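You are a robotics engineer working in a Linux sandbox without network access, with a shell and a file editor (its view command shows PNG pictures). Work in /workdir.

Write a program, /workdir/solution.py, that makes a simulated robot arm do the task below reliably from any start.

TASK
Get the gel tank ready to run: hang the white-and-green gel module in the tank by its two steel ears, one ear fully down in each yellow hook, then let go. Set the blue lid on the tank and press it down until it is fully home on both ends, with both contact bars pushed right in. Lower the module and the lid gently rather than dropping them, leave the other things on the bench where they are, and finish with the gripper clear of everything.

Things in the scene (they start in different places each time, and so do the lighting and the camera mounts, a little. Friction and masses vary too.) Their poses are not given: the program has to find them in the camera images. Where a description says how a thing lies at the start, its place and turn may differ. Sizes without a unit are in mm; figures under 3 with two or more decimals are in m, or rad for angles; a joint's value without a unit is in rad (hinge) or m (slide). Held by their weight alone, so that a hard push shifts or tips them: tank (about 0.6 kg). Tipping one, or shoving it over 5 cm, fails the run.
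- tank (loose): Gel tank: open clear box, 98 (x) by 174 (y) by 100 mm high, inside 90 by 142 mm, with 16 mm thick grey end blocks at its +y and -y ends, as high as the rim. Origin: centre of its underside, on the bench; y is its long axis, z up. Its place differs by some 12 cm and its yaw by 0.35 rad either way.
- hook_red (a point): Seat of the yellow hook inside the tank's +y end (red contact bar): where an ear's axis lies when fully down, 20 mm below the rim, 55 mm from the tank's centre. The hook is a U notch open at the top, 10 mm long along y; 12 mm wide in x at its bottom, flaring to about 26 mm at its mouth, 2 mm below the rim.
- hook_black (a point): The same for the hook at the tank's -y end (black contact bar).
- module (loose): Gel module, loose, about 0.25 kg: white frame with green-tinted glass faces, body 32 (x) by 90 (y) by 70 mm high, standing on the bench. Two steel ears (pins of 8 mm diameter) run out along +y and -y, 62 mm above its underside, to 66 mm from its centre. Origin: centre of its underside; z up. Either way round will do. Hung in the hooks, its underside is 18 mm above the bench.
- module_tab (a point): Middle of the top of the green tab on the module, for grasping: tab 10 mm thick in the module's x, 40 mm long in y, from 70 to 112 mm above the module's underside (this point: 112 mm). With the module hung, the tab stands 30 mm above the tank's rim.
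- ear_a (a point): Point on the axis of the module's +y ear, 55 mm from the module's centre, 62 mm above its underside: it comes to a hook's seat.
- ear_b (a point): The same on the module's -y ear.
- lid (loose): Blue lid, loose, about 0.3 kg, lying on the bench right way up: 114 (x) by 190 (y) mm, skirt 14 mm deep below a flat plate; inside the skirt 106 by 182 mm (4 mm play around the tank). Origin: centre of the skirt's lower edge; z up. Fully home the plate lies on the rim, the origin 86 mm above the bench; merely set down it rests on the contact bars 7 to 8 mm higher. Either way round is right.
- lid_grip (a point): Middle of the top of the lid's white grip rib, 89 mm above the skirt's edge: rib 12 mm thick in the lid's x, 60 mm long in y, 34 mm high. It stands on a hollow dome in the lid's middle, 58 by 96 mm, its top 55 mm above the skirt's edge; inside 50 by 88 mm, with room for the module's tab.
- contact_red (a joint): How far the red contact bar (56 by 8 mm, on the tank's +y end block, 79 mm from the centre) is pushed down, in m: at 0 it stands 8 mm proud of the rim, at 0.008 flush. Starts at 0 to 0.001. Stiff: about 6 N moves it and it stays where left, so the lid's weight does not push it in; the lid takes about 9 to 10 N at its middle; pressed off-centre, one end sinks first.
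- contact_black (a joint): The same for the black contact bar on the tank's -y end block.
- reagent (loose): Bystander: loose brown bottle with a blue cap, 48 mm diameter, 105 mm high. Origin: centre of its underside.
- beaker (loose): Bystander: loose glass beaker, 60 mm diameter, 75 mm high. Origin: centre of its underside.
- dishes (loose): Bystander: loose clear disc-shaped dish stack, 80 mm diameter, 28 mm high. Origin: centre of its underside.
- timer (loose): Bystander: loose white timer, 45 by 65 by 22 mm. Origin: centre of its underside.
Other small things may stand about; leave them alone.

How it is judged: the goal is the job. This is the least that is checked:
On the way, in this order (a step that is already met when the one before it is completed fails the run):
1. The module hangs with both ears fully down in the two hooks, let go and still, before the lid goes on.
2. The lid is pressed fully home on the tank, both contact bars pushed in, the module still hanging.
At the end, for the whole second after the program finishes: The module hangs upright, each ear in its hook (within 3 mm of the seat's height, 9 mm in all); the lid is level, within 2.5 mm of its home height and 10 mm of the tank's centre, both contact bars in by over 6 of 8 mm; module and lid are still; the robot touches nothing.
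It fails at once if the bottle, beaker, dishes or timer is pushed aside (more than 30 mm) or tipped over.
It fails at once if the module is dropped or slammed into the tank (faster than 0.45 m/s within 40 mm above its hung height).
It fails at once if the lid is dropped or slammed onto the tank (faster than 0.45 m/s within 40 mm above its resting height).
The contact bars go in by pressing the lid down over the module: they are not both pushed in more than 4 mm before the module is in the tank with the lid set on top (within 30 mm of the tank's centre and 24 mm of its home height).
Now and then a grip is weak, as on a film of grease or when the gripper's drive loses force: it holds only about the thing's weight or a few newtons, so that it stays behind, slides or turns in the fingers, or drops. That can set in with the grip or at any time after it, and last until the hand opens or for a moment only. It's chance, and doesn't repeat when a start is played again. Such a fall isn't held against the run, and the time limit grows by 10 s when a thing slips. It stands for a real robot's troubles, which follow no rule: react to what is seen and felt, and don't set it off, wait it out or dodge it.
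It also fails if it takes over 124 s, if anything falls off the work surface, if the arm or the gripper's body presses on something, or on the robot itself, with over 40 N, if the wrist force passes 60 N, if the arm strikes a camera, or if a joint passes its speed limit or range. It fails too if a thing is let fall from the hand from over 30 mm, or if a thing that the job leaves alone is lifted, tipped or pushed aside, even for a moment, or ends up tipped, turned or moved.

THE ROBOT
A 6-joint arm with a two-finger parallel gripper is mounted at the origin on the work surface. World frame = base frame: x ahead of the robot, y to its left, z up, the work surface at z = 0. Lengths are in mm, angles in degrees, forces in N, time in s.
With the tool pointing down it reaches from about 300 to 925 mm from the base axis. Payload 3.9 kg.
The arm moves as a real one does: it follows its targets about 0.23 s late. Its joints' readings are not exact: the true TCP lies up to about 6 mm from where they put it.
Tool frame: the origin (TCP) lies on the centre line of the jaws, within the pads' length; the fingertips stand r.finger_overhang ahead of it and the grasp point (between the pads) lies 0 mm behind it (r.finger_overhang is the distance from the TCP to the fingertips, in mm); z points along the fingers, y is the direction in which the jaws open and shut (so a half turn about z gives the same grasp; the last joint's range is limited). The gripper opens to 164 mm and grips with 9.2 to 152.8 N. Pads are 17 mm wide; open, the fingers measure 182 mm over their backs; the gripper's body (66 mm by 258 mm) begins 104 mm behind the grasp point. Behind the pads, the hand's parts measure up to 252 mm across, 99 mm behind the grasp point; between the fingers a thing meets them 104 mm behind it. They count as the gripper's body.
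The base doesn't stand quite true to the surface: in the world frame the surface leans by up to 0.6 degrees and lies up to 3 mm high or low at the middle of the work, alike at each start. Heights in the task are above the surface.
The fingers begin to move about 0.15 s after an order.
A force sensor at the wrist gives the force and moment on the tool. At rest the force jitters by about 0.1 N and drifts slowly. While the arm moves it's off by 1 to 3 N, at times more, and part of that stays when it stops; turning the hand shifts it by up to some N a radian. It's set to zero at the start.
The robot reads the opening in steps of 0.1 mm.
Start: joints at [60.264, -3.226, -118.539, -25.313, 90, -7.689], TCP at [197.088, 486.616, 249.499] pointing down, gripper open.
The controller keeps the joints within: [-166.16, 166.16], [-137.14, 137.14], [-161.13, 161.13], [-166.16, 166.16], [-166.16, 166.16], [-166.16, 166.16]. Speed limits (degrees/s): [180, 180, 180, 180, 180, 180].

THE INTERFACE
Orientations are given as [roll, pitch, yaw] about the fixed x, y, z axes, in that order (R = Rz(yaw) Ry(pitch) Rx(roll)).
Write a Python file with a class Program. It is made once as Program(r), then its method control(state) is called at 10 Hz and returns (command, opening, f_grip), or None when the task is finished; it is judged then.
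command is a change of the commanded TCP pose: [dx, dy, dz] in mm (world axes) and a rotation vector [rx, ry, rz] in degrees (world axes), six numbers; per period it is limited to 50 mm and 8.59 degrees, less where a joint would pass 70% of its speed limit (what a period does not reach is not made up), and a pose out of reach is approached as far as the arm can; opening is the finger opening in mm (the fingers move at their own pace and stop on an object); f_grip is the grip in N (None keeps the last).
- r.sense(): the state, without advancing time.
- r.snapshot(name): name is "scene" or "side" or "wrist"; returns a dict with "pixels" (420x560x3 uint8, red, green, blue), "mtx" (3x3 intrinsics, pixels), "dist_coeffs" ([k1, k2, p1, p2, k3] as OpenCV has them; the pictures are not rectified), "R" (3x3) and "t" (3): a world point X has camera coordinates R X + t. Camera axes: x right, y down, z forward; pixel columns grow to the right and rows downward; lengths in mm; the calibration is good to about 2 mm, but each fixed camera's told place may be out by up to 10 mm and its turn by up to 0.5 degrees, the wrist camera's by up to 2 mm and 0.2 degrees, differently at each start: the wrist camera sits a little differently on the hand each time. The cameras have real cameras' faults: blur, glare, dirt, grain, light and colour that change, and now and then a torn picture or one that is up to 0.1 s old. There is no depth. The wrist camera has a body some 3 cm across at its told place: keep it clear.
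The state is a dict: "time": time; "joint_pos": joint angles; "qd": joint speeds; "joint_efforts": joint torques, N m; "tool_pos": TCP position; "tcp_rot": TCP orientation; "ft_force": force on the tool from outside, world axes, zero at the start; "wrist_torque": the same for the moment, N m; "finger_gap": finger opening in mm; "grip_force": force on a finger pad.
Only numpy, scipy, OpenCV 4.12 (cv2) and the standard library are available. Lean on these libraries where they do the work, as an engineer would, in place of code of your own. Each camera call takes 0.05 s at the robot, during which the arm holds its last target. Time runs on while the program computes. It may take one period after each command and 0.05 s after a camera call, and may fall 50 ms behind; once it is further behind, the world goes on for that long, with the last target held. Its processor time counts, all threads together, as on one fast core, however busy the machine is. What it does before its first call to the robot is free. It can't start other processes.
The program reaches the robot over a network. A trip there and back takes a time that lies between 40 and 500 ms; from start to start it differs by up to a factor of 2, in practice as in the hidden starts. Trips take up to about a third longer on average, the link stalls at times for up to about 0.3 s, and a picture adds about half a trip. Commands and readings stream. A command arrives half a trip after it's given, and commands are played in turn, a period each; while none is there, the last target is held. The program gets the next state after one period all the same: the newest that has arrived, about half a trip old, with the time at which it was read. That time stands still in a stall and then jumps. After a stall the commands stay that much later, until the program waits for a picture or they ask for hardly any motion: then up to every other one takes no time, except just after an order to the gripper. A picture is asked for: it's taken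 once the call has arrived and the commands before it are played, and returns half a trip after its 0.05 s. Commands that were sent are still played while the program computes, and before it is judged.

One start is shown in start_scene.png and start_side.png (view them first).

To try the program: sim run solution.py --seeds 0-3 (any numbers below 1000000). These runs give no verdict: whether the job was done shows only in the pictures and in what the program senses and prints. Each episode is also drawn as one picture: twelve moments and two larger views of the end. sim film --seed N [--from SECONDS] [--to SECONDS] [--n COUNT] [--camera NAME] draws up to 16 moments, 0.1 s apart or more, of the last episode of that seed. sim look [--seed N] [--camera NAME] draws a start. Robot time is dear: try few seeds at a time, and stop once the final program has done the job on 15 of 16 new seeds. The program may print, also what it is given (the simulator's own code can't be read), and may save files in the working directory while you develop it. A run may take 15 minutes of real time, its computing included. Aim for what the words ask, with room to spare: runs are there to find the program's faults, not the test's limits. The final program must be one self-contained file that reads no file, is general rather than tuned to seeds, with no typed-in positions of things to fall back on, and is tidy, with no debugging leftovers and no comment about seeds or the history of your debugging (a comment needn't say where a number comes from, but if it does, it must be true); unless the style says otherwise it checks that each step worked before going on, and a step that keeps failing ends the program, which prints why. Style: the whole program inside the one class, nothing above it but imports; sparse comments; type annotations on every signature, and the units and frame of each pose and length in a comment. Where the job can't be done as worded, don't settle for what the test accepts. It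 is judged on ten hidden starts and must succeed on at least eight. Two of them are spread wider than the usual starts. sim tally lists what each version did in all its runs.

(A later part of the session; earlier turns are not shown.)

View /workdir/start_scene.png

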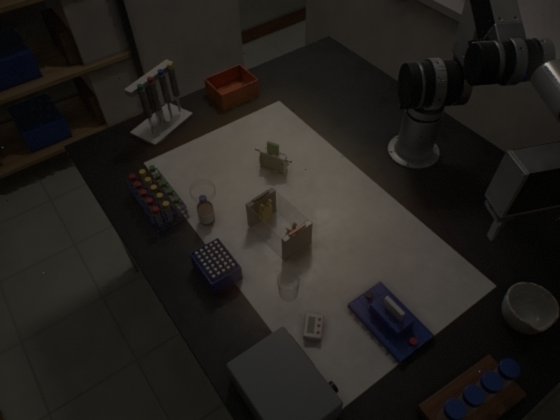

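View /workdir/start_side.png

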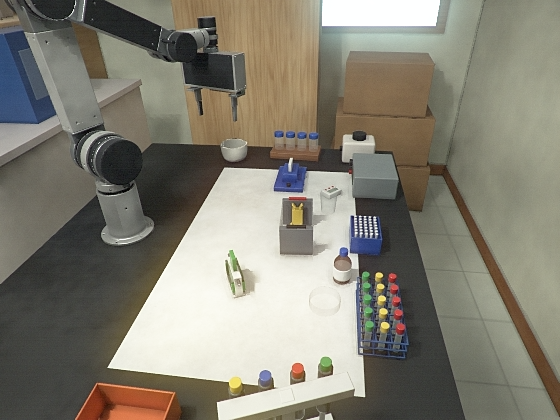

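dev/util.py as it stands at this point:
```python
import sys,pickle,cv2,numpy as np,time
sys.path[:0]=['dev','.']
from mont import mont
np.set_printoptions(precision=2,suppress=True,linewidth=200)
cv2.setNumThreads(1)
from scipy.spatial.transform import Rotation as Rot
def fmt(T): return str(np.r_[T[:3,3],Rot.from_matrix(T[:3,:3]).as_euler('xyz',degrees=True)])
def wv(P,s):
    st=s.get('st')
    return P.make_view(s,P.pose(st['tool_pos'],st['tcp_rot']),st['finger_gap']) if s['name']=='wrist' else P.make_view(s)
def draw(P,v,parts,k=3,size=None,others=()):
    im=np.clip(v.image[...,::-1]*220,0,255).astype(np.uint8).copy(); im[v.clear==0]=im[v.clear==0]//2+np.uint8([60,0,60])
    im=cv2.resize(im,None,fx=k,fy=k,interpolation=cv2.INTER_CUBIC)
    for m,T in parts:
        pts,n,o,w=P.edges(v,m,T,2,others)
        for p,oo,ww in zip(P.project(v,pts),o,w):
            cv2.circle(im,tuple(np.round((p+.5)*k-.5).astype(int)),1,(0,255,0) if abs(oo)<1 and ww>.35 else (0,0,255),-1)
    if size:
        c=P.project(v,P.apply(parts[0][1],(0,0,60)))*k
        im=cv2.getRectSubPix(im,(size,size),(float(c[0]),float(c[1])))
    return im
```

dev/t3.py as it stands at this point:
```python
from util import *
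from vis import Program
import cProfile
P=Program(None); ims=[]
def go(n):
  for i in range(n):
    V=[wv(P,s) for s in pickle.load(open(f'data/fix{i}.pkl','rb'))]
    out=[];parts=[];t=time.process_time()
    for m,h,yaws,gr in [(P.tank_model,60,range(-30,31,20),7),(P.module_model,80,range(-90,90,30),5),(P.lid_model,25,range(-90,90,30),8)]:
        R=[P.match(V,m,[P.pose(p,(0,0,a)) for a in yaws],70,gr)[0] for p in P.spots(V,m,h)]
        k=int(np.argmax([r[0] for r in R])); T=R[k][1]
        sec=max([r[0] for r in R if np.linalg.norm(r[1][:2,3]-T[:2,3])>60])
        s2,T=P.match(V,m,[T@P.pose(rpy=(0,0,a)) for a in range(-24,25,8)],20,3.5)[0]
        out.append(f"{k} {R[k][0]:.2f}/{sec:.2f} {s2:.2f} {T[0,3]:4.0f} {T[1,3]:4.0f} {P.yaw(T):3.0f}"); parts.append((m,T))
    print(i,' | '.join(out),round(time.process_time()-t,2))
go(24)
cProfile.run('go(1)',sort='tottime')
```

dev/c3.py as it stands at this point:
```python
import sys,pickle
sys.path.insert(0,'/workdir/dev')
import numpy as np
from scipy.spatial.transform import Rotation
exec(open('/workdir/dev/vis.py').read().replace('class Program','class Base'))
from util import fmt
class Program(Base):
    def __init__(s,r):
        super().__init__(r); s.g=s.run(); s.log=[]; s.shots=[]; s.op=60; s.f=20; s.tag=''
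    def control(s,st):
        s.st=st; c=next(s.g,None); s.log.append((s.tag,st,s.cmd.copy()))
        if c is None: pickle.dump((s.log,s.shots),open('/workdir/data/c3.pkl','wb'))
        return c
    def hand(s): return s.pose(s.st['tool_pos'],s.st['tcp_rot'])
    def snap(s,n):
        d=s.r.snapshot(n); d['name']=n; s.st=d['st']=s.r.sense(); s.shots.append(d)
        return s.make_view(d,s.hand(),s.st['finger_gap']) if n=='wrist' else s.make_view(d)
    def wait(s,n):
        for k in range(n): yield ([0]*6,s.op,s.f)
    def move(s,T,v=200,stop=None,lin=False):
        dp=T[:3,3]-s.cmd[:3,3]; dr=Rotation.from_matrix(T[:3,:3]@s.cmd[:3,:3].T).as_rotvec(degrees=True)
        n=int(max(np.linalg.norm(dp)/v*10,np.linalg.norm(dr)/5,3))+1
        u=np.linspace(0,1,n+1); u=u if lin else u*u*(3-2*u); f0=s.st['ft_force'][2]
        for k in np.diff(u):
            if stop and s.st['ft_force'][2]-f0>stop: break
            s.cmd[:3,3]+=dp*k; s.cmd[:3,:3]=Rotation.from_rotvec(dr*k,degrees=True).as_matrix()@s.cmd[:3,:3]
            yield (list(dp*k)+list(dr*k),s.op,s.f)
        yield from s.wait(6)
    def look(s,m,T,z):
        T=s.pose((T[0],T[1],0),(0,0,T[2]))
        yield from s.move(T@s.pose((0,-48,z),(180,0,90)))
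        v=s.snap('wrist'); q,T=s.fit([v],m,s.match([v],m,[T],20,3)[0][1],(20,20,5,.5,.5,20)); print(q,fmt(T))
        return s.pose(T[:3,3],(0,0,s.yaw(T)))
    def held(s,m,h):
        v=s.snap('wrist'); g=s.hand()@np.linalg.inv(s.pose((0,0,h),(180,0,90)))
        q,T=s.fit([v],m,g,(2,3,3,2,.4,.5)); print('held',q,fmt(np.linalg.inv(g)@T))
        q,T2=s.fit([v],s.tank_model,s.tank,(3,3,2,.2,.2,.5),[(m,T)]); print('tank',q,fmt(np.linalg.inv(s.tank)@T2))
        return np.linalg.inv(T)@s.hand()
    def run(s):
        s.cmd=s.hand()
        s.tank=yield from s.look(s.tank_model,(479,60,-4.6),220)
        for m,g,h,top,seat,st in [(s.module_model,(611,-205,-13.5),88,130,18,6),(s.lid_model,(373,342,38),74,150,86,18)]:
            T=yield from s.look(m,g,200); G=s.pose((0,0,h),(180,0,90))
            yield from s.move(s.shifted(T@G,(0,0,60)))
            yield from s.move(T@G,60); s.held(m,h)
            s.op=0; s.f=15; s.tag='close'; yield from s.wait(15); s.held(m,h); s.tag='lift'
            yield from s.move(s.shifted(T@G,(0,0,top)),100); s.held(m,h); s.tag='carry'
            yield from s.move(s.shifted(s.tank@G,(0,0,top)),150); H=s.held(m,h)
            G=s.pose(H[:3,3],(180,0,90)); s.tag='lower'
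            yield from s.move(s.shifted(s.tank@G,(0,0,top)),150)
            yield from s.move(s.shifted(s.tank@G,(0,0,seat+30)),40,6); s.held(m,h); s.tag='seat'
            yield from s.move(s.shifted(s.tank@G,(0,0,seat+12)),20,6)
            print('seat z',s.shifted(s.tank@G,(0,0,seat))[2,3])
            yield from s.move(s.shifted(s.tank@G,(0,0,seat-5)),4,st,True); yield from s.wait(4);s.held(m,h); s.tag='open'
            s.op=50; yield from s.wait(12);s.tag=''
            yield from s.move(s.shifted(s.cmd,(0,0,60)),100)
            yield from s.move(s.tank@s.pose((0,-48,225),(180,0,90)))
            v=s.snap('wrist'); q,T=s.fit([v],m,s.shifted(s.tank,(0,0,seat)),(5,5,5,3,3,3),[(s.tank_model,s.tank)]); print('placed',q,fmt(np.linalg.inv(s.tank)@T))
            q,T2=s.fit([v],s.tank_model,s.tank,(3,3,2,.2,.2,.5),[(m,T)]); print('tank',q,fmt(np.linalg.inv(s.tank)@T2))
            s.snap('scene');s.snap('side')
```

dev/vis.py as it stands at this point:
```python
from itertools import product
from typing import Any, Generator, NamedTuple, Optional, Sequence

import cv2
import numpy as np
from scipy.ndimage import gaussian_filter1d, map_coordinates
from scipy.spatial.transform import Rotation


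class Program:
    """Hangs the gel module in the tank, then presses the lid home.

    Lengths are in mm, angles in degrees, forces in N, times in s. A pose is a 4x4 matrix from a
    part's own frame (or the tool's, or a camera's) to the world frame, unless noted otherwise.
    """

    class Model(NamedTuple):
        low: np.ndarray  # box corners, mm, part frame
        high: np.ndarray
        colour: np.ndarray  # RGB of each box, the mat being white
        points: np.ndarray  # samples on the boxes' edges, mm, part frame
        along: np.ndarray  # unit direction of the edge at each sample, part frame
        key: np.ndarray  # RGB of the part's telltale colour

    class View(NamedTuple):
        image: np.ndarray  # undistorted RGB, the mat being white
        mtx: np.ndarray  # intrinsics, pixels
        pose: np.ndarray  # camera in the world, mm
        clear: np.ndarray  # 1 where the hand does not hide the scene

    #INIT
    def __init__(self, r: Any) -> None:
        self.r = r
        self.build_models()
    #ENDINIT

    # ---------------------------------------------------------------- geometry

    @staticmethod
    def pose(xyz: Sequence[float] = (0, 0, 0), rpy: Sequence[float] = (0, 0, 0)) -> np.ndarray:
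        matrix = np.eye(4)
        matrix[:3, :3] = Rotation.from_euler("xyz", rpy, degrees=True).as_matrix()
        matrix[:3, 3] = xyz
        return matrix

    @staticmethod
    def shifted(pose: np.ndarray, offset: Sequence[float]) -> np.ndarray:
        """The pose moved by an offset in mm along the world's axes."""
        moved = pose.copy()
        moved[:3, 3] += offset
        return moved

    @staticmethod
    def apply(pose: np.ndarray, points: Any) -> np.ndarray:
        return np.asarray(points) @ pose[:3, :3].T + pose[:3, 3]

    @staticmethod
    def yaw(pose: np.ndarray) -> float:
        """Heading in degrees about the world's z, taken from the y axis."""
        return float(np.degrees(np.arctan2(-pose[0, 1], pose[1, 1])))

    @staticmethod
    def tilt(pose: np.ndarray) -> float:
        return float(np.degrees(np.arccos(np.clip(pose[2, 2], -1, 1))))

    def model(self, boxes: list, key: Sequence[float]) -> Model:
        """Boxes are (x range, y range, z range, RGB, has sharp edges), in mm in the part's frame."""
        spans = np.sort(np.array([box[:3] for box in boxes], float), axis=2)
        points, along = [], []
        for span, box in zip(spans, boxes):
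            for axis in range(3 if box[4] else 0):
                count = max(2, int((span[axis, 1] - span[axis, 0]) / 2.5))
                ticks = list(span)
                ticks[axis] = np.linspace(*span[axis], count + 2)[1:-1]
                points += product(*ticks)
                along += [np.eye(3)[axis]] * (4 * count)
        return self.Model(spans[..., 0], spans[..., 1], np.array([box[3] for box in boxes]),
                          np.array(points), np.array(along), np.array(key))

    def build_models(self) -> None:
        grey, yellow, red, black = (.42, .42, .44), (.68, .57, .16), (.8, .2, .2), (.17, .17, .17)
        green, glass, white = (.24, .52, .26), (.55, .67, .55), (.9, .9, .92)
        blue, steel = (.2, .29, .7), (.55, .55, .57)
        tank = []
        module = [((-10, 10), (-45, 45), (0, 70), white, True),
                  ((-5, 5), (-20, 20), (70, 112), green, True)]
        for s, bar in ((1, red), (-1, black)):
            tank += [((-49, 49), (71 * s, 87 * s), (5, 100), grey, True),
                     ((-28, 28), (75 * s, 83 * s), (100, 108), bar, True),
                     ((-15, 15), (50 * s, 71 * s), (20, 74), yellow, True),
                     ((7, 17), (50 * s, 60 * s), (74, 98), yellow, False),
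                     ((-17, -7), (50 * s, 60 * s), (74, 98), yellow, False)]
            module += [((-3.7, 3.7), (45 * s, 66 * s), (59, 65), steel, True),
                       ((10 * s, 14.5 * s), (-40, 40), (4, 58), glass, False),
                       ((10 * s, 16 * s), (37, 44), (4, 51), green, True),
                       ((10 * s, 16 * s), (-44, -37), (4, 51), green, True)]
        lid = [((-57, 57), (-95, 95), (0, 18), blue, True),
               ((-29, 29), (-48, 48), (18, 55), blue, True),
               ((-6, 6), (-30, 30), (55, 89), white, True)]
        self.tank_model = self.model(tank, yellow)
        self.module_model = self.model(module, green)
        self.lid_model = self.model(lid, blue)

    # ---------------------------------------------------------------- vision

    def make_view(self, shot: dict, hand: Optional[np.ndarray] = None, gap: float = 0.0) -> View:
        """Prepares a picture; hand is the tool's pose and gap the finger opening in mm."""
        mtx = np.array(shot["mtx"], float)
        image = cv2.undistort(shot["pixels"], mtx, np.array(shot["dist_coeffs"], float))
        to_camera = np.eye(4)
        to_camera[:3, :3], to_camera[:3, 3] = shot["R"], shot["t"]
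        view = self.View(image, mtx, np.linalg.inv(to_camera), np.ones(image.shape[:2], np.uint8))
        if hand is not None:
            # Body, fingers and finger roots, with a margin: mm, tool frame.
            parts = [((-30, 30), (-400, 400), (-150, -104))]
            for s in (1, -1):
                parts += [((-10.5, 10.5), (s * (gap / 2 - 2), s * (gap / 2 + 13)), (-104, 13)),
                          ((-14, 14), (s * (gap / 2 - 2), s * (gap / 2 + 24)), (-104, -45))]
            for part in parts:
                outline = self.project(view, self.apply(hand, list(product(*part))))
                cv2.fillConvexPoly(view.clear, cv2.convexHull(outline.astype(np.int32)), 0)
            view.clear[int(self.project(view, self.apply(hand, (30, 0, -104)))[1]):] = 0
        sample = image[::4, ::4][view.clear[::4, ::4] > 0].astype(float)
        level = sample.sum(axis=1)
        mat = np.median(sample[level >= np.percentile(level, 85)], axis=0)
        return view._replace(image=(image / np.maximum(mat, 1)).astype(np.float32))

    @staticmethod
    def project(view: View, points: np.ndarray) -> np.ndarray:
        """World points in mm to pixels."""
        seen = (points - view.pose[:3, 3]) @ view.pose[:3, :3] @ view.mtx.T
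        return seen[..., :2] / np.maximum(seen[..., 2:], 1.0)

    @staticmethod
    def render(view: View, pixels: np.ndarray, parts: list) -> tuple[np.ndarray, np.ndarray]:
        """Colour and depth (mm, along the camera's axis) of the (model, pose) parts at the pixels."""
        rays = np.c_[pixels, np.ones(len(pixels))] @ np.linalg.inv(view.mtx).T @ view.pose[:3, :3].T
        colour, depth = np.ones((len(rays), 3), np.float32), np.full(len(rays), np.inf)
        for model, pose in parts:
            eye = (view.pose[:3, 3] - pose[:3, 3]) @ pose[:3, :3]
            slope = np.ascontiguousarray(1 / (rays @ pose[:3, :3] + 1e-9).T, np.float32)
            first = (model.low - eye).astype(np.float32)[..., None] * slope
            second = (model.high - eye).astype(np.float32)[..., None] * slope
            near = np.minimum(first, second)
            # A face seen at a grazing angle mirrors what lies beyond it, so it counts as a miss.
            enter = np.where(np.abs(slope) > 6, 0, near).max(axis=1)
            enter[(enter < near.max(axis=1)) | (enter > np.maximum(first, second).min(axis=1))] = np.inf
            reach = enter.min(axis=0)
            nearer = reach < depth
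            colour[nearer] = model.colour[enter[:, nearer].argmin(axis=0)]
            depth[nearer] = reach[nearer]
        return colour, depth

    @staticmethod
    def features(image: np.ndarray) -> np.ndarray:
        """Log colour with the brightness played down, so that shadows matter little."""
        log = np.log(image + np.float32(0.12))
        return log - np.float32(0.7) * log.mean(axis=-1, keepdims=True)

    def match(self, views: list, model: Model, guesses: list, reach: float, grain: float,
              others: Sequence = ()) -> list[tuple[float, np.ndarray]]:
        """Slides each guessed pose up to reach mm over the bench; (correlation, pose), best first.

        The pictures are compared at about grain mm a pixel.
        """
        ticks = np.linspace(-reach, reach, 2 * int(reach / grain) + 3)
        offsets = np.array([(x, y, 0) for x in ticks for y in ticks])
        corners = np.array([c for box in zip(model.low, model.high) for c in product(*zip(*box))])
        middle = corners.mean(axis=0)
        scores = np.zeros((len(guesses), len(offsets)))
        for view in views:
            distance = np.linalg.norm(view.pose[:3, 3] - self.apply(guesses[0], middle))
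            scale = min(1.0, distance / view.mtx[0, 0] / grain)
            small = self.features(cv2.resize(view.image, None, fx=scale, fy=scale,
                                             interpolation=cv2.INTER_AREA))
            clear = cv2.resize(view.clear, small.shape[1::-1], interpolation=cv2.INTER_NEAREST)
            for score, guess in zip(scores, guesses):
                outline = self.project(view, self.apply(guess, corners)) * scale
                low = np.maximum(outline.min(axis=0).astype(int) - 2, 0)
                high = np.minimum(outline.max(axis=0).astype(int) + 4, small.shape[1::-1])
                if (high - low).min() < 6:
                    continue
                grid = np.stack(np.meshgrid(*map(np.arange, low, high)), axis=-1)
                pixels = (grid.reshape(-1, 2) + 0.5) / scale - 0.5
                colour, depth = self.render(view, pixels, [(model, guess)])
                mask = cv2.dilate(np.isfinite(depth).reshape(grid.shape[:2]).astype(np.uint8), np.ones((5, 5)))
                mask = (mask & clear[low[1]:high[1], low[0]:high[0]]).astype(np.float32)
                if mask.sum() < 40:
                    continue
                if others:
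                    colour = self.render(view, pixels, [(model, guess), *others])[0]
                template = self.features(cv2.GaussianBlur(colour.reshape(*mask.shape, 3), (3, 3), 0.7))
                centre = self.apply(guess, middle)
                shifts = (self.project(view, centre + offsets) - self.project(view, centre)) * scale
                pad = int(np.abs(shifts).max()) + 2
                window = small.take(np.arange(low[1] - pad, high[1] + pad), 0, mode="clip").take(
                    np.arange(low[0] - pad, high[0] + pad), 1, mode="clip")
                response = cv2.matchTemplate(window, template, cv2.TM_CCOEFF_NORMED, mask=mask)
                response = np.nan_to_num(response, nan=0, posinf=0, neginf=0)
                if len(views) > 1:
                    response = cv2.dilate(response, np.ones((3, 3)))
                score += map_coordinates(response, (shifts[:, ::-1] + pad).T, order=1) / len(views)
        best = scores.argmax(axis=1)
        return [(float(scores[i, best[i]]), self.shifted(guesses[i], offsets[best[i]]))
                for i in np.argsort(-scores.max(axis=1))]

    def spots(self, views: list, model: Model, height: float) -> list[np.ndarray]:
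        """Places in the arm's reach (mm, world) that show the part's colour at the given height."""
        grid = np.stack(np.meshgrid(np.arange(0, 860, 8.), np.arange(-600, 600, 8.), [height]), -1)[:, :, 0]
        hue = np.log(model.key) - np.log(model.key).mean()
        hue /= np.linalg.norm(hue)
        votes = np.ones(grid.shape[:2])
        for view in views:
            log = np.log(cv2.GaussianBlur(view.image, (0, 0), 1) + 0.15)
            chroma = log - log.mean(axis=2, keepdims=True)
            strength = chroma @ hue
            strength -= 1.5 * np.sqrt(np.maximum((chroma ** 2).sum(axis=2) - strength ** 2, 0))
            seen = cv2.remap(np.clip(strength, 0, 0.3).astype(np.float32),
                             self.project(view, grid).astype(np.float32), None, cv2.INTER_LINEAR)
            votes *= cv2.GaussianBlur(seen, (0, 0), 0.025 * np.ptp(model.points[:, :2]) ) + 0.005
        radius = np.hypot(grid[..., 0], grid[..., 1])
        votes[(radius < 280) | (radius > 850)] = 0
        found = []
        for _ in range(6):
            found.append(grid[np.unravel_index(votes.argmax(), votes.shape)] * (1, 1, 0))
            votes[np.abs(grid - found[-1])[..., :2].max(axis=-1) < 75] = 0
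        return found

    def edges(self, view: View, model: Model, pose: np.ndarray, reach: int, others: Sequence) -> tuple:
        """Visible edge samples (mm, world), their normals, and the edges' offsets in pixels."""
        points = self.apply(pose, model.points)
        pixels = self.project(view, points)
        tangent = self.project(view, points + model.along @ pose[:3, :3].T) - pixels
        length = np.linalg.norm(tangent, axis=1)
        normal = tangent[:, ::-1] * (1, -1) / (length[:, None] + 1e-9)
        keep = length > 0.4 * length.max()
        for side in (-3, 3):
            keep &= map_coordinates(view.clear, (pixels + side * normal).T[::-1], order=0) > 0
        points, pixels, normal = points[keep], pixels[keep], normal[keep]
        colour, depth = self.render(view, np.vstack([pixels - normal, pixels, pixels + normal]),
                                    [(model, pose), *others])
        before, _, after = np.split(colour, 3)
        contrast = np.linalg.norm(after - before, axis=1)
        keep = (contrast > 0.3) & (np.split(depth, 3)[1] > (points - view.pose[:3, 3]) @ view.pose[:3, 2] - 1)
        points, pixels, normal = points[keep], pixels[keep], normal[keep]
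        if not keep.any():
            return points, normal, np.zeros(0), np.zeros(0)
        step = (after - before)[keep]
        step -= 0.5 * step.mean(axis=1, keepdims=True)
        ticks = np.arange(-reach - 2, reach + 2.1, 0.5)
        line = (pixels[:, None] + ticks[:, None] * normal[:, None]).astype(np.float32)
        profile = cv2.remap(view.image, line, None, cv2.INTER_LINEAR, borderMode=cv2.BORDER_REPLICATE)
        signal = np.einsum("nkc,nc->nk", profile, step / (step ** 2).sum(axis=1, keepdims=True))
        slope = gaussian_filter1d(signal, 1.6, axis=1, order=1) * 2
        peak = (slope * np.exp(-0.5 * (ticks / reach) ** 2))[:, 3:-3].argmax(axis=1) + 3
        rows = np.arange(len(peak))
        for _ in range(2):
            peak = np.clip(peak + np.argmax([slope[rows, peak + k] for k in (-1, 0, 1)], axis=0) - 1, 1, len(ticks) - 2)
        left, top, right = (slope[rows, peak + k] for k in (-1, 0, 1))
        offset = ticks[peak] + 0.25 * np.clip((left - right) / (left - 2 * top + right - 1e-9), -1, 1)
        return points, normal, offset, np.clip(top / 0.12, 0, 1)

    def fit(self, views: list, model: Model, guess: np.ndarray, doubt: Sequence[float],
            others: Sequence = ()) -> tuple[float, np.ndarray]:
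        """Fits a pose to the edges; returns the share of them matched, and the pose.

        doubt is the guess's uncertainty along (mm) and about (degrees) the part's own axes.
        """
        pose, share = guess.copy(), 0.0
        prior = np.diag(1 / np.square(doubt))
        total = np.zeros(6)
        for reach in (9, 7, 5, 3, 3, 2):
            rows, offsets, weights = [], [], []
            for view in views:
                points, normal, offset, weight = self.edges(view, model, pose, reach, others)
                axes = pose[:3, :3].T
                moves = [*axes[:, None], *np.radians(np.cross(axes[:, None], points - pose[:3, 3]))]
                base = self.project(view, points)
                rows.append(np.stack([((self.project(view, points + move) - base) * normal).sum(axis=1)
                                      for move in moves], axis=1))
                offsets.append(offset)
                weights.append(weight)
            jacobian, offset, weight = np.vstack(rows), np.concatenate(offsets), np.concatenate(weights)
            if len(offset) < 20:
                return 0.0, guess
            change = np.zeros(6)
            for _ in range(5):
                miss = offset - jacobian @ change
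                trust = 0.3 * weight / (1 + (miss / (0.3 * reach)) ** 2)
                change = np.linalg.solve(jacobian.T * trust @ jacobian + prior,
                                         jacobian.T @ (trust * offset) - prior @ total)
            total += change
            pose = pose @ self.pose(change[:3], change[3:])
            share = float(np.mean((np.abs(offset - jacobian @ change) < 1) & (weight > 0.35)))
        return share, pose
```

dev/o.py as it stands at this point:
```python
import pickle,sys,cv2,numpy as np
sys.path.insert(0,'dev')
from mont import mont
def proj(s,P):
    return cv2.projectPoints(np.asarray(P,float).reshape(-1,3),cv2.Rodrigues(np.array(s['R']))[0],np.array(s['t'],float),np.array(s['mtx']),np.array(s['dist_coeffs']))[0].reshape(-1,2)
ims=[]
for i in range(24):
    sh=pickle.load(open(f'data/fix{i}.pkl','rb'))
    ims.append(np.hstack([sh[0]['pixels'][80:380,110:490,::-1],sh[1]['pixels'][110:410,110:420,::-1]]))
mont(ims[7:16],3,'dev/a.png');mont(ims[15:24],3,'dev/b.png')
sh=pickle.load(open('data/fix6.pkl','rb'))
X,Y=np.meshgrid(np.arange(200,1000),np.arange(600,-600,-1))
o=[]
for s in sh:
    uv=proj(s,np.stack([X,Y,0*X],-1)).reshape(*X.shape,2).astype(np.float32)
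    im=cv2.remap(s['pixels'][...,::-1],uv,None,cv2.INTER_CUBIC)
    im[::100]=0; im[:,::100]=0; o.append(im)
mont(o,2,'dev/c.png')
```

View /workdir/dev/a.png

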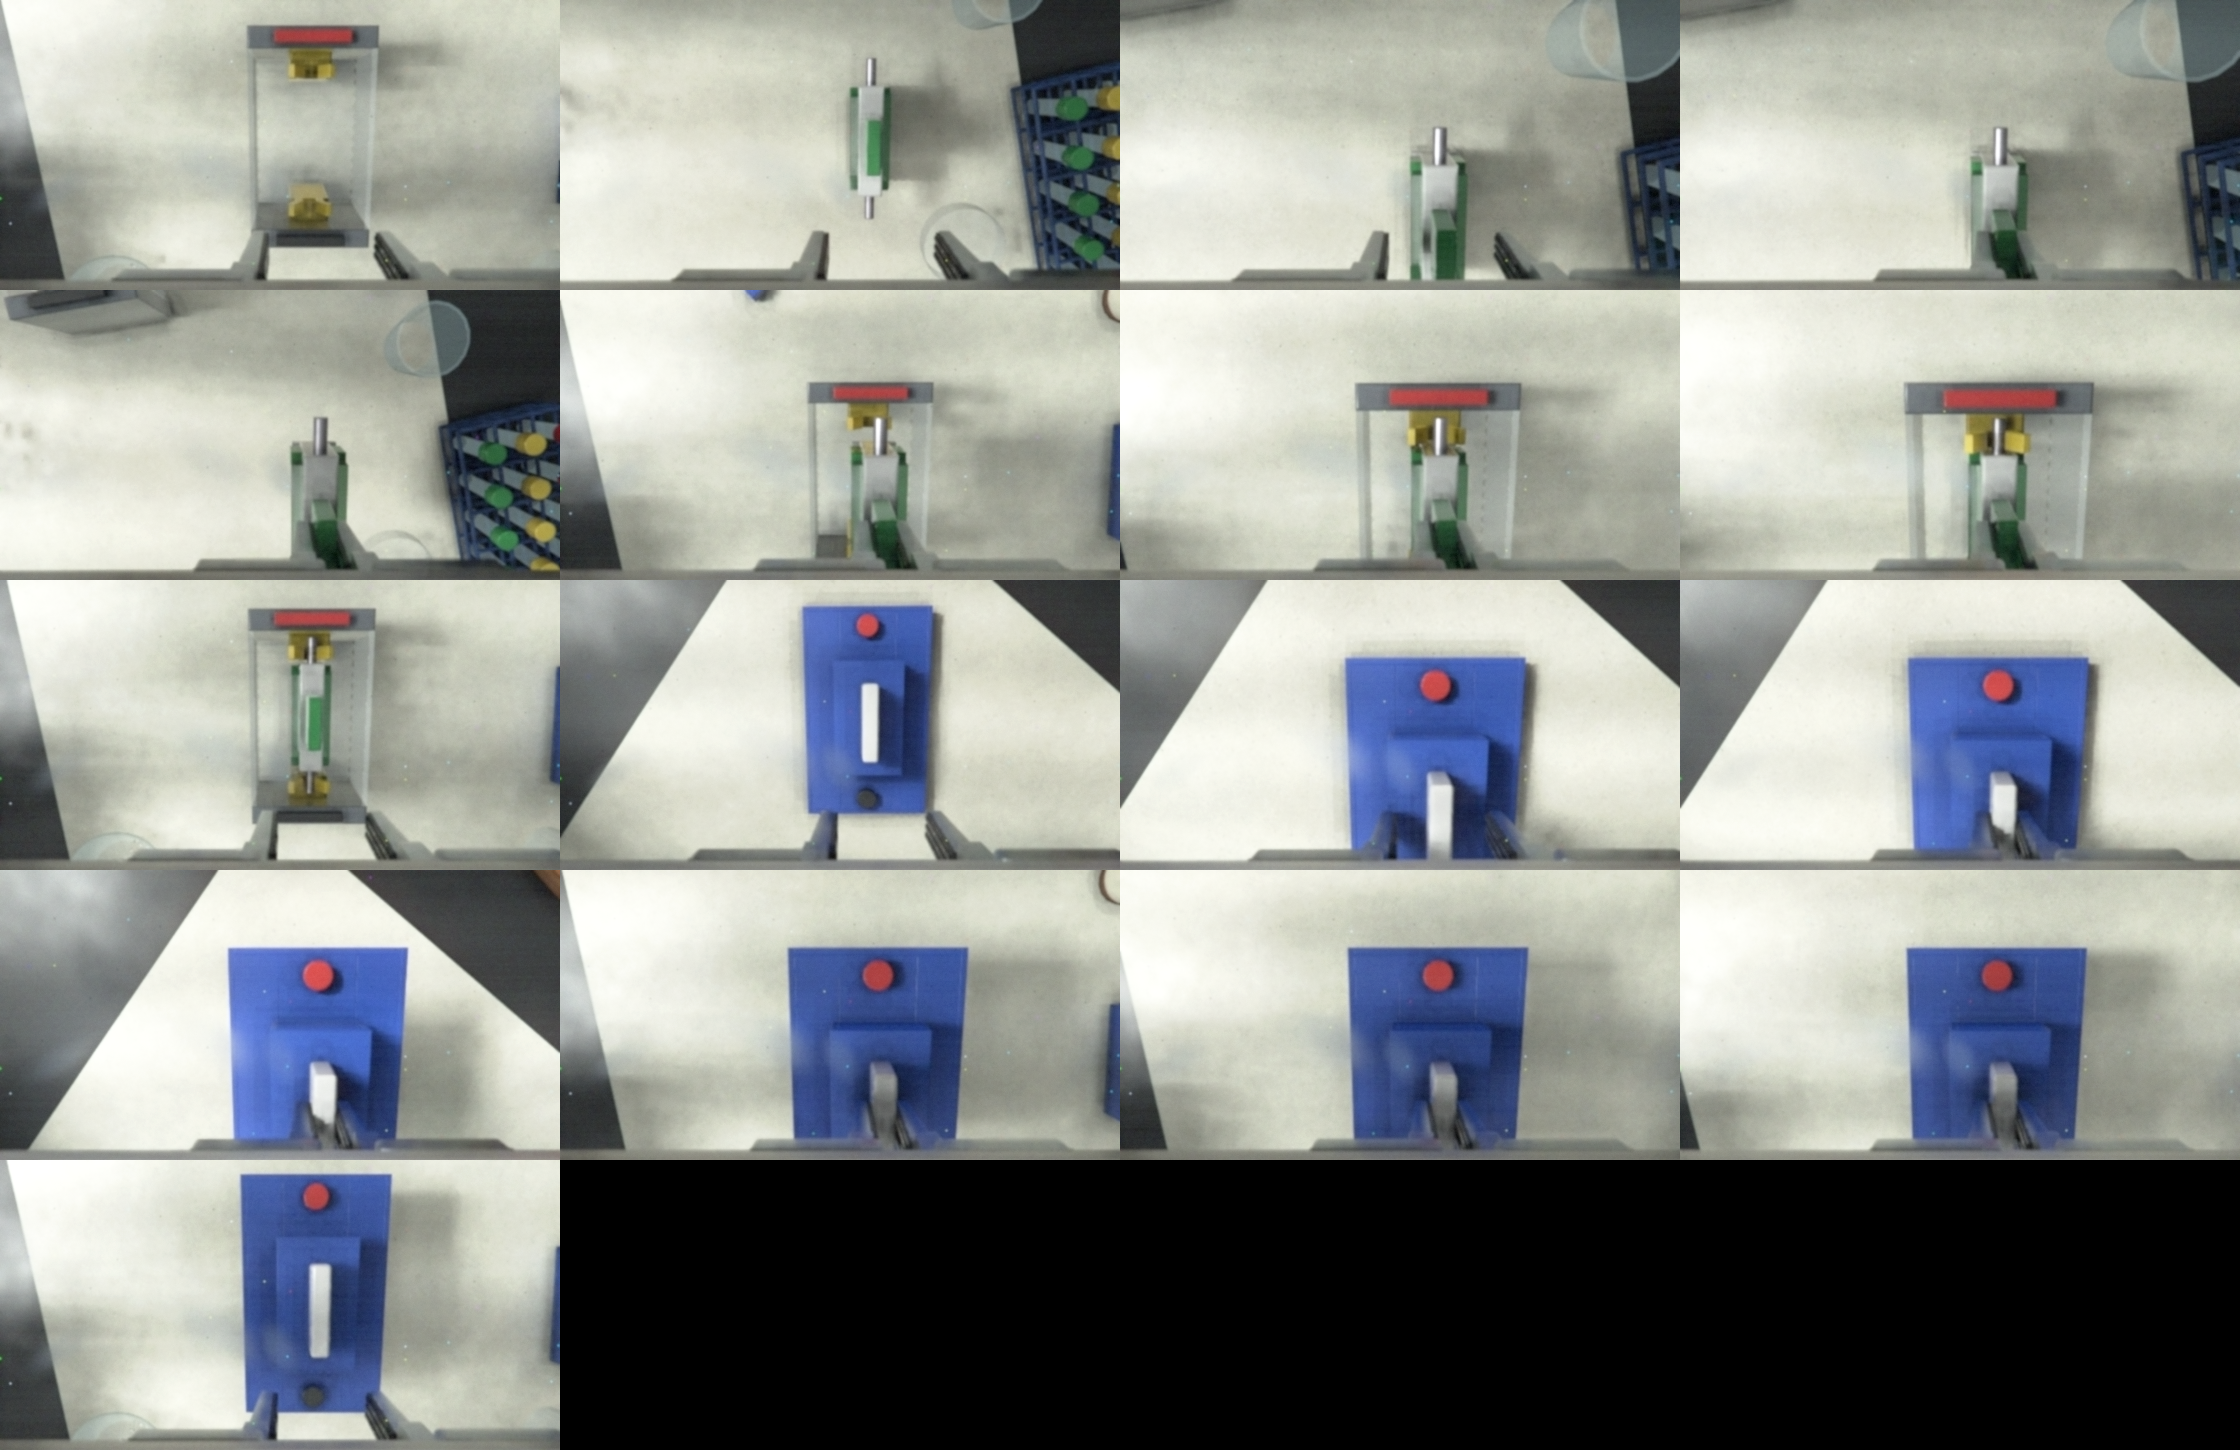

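```bash
cd /workdir; cat > dev/t4.py <<'E'
from util import *
from vis import Program
P=Program(None)
log,sh=pickle.load(open('data/c3.pkl','rb'))
sh=[s for s in sh if s['name']=='wrist'];ims=[]
tank=P.pose((479.67,60.43,6.17),(0,0,-4.61))
for i in [1,2,4,5,6,7,8]:
    v=wv(P,sh[i]);st=sh[i]['st']
    g=P.pose(st['tool_pos'],st['tcp_rot'])@np.linalg.inv(P.pose((0,0,88),(180,0,90)))
    if i==1:g=P.pose((611,-205.6,3),(0,0,-13.6))
    if i==8:g=P.shifted(tank,(0,0,18))
    o=[(P.tank_model,tank)]
    q,T=P.fit([v],P.module_model,g,(2,3,3,2,.4,.5),o);print(q,fmt(np.linalg.inv(g)@T))
    im=draw(P,v,[(P.module_model,T)],4,others=o); c=P.project(v,P.apply(T,(0,20 if 1<i<8 else 0,60)))*4
    ims.append(cv2.getRectSubPix(im,(400,720),tuple(map(float,c))))
mont(ims,4,'dev/a.png')
E
python3 dev/t4.py
```

View /workdir/dev/a.png

```text
0.7 [ 0.29  0.23  0.61  0.17  0.19 -0.02]
0.6636363636363637 [-0.32  0.2   1.72  0.53  0.19  0.14]
0.6875 [-0.07 -0.19  0.74  0.38 -0.14 -0.2 ]
0.6 [ 0.11 -0.46  0.13  0.53 -0.16 -0.14]
0.4444444444444444 [ 0.26  0.31  0.12  1.08 -0.14 -0.23]
0.4936708860759494 [-0.47 -0.95 -0.28  0.22  0.   -0.12]
0.6020408163265306 [2.11 1.61 0.04 0.17 0.18 0.08]
```

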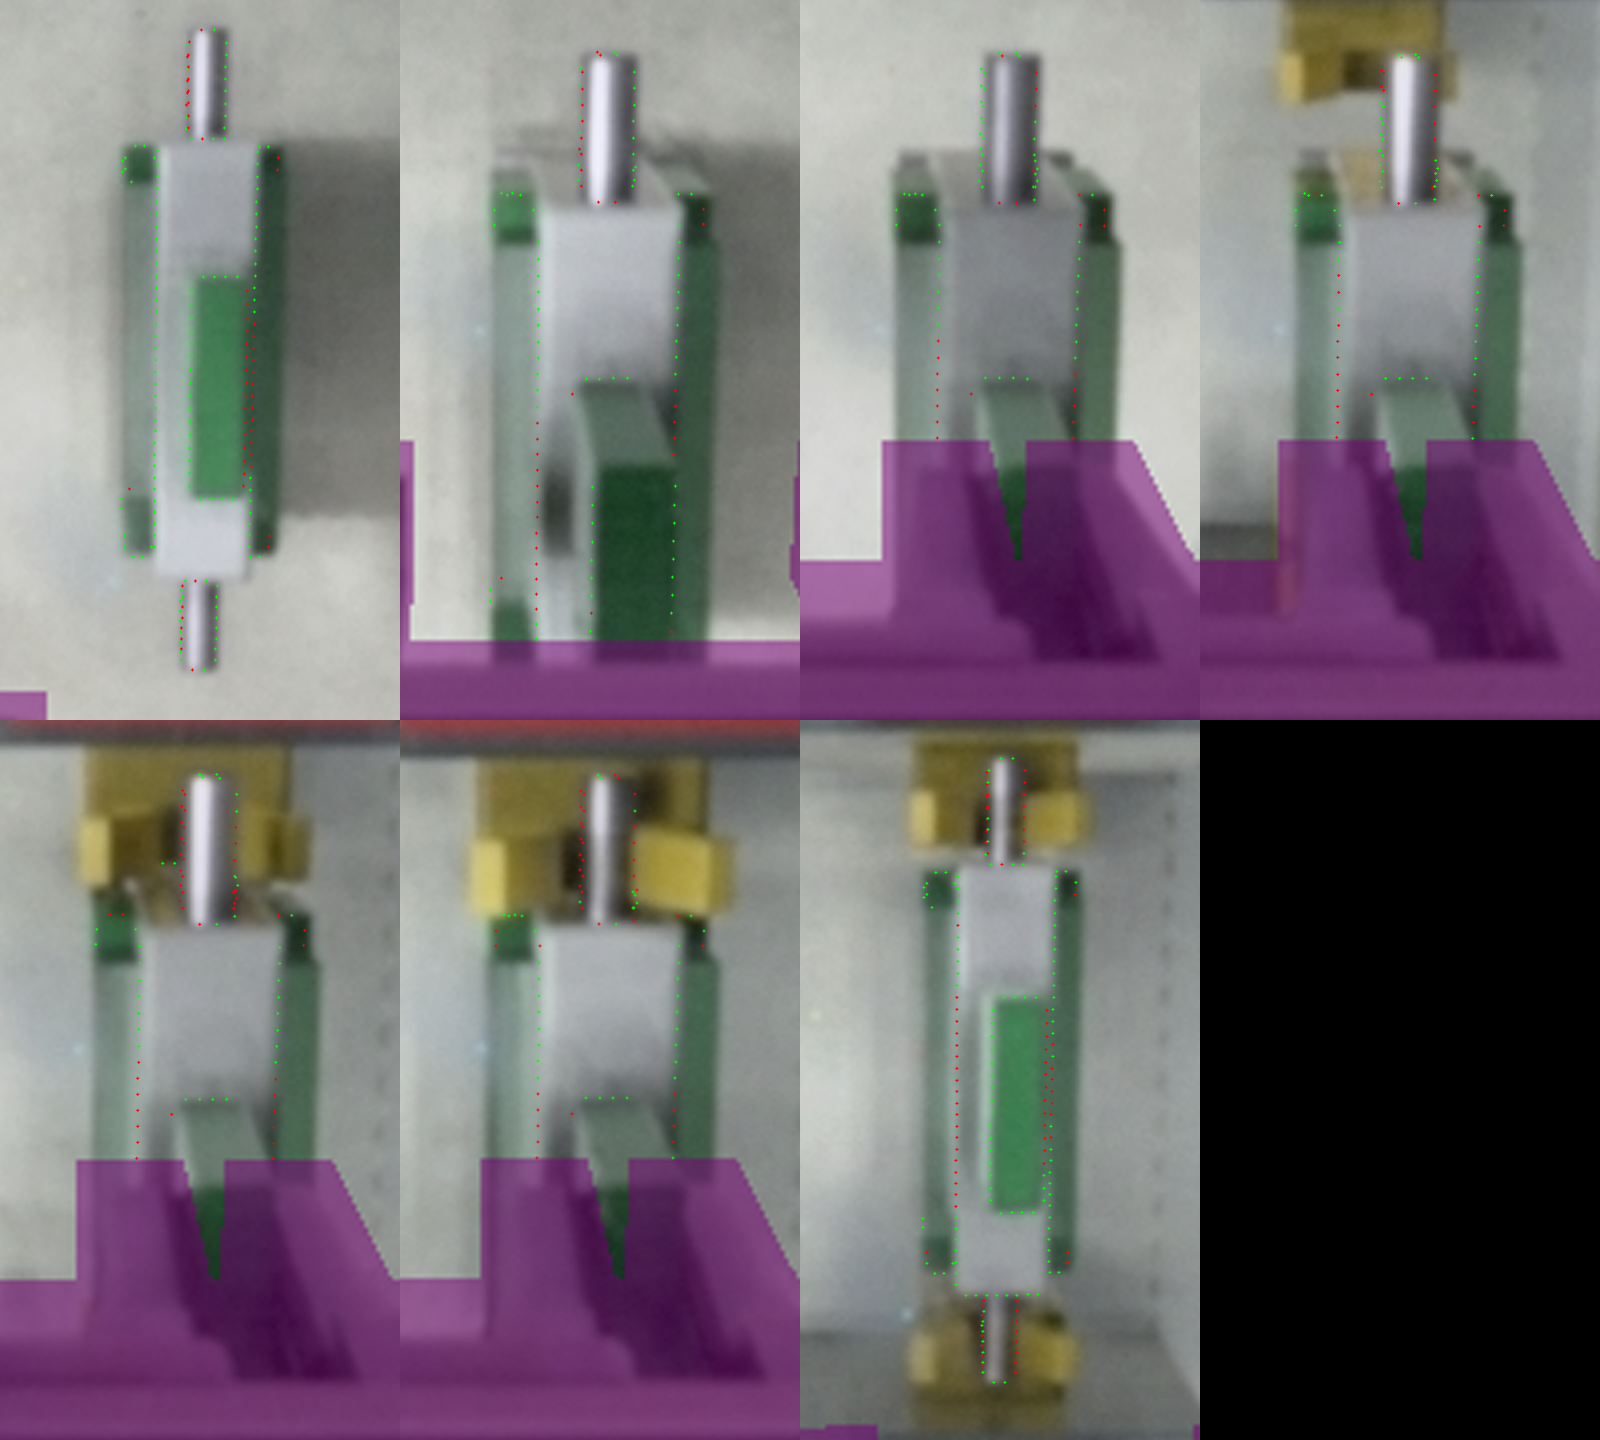

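```bash
cd /workdir; python3 - <<'E'
s=open('dev/vis.py').read()
for a,b in [("((10 * s, 14.5 * s), (-40, 40), (4, 58), glass, False)","((10 * s, 15.5 * s), (-37, 37), (8, 58), glass, True)"),("(4, 51)","(8, 51)"),("(.55, .67, .55), (.9, .9, .92)","(.47, .6, .48), (.85, .85, .88)"),
 ("""module = [((-10, 10), (-45, 45), (0, 70), white, True),""","""module = [((-16, 16), (-45, 45), (0, 8), white, False),
                  ((-10, 10), (-45, 45), (8, 70), white, True),"""),("/ 2.5))","/ 2))")]:
    assert a in s; s=s.replace(a,b)
open('dev/vis.py','w').write(s)
E
python3 dev/t4.py; python3 dev/t3.py 2>/dev/null| head -24
python3 - <<'E'
import sys; sys.path.insert(0,'dev')
from util import *
sh=pickle.load(open('data/fix6.pkl','rb'))
def tri(a,b):
    Ps=[np.array(s['mtx'])@np.c_[s['R'],s['t']] for s in sh]
    X=cv2.triangulatePoints(Ps[0],Ps[1],np.array(a,float),np.array(b,float)); return (X[:3]/X[3]).ravel()
print('flask top',tri((329,119),(181,199)))
print('pipette',tri((160,72),(320,372)))
E
```

```text
0.5604395604395604 [ 0.4   0.29  1.51  0.15  0.16 -0.  ]
0.4796747967479675 [-0.69  0.03  3.44  0.29  0.33  0.07]
0.6257668711656442 [-0.28  0.1   1.64  0.61 -0.2  -0.31]
0.5476190476190477 [-0.19  0.18  1.2   1.   -0.3  -0.26]
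0.5240963855421686 [-0.35 -0.86  1.11  0.1  -0.25 -0.27]
0.40540540540540543 [-0.44 -0.84  0.19  0.34 -0.02 -0.15]
0.43617021276595747 [1.77 1.79 0.82 0.25 0.26 0.07]
0 3 0.72/0.27 0.82  477   17 -18 | 2 0.44/0.27 0.52  488  291   8 | 5 0.72/0.40 0.71  461 -314 -16 2.72
1 0 0.75/0.23 0.81  627   46  18 | 0 0.60/0.24 0.65  471  185  -8 | 0 0.87/0.42 0.82  536 -312   8 2.48
2 2 0.74/0.25 0.80  607   24 -18 | 0 0.54/0.21 0.57  469  416 -22 | 4 0.79/0.46 0.82  486 -240 -14 2.89
3 3 0.80/0.32 0.85  530   22   2 | 2 0.43/0.26 0.55  558  222 -16 | 4 0.83/0.42 0.84  406 -255  22 2.97
4 3 0.76/0.28 0.78  542  -82 -18 | 2 0.52/0.20 0.63  499  240 -14 | 1 0.70/0.38 0.68  543 -400  -8 3.0
5 0 0.83/0.28 0.80  525   88 -10 | 0 0.68/0.25 0.63  405 -253 -30 | 0 0.79/0.43 0.66  411  267 -30 3.01
6 2 0.76/0.31 0.79  485   60  -2 | 0 0.52/0.23 0.47  625 -203 -90 | 0 0.63/0.43 0.55  379  340  38 2.94
7 3 0.85/0.27 0.84  541  110 -10 | 1 0.75/0.25 0.74  411  258  30 | 4 0.70/0.41 0.75  498 -379 -16 2.92
8 0 0.81/0.29 0.79  629   75  10 | 2 0.47/0.22 0.42  582 -229 -90 | 4 0.86/0.40 0.84  334  272  -8 3.3
9 0 0.84/0.23 0.82  640 -109  10 | 0 0.62/0.26 0.67  427 -312  22 | 0 0.73/0.43 0.71  468  265 -38 3.23
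10 1 0.80/0.24 0.77  573   15 -10 | 1 0.54/0.21 0.54  501  425  30 | 0 0.67/0.41 0.66  432 -400 -22 2.9
11 0 0.73/0.21 0.84  613   -9 -18 | 2 0.62/0.22 0.62  421 -191  -8 | 0 0.81/0.41 0.75  480  200 -22 2.8
12 0 0.84/0.24 0.79  461  -49 -10 | 0 0.48/0.25 0.50  425  347 -22 | 5 0.79/0.46 0.84  547 -269  14 3.07
13 3 0.86/0.32 0.85  478   46 -10 | 0 0.54/0.24 0.59  413  447  -8 | 1 0.81/0.44 0.80  404 -227  22 3.12
14 0 0.79/0.21 0.73  610  -59  18 | 0 0.48/0.23 0.59  565 -247   8 | 0 0.83/0.42 0.78  512  360  -0 2.89
15 0 0.71/0.26 0.81  520  -90 -18 | 5 0.60/0.24 0.77  439 -328 -14 | 0 0.83/0.47 0.82  557  240   8 2.46
16 2 0.68/0.20 0.59  574   40 -10 | 1 0.48/0.25 0.48  512  445  30 | 1 0.62/0.40 0.57  456 -415   8 2.21
17 0 0.79/0.19 0.78  586 -114  -2 | 2 0.52/0.21 0.51  469 -325   8 | 0 0.80/0.38 0.75  381  237  -8 2.44
18 1 0.75/0.28 0.81  487  -13 -18 | 2 0.59/0.23 0.66  448 -240  -8 | 0 0.83/0.45 0.80  520  352  -0 2.58
19 0 0.79/0.30 0.85  530  -82 -18 | 2 0.57/0.26 0.67  531 -312  -8 | 0 0.83/0.46 0.80  524  335  -8 3.12
20 2 0.66/0.31 0.72  498   21   2 | 1 0.60/0.22 0.59  517 -399  30 | 4 0.66/0.36 0.70  422  376 -14 3.0
21 0 0.73/0.24 0.76  584  -26 -18 | 3 0.61/0.26 0.69  517 -345 -44 | 0 0.69/0.40 0.67  445  420  30 2.67
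22 3 0.83/0.29 0.78  562   40   2 | 0 0.54/0.26 0.56  495 -387  30 | 0 0.86/0.45 0.82  432  320 -30 2.34
23 0 0.79/0.22 0.79  454  125 -18 | 0 0.41/0.23 0.58  544  304 -16 | 0 0.83/0.47 0.83  559 -240   8 2.99
flask top [ 275.22 -107.94  187.43]
pipette [ 641.98 -577.29  215.56]
```

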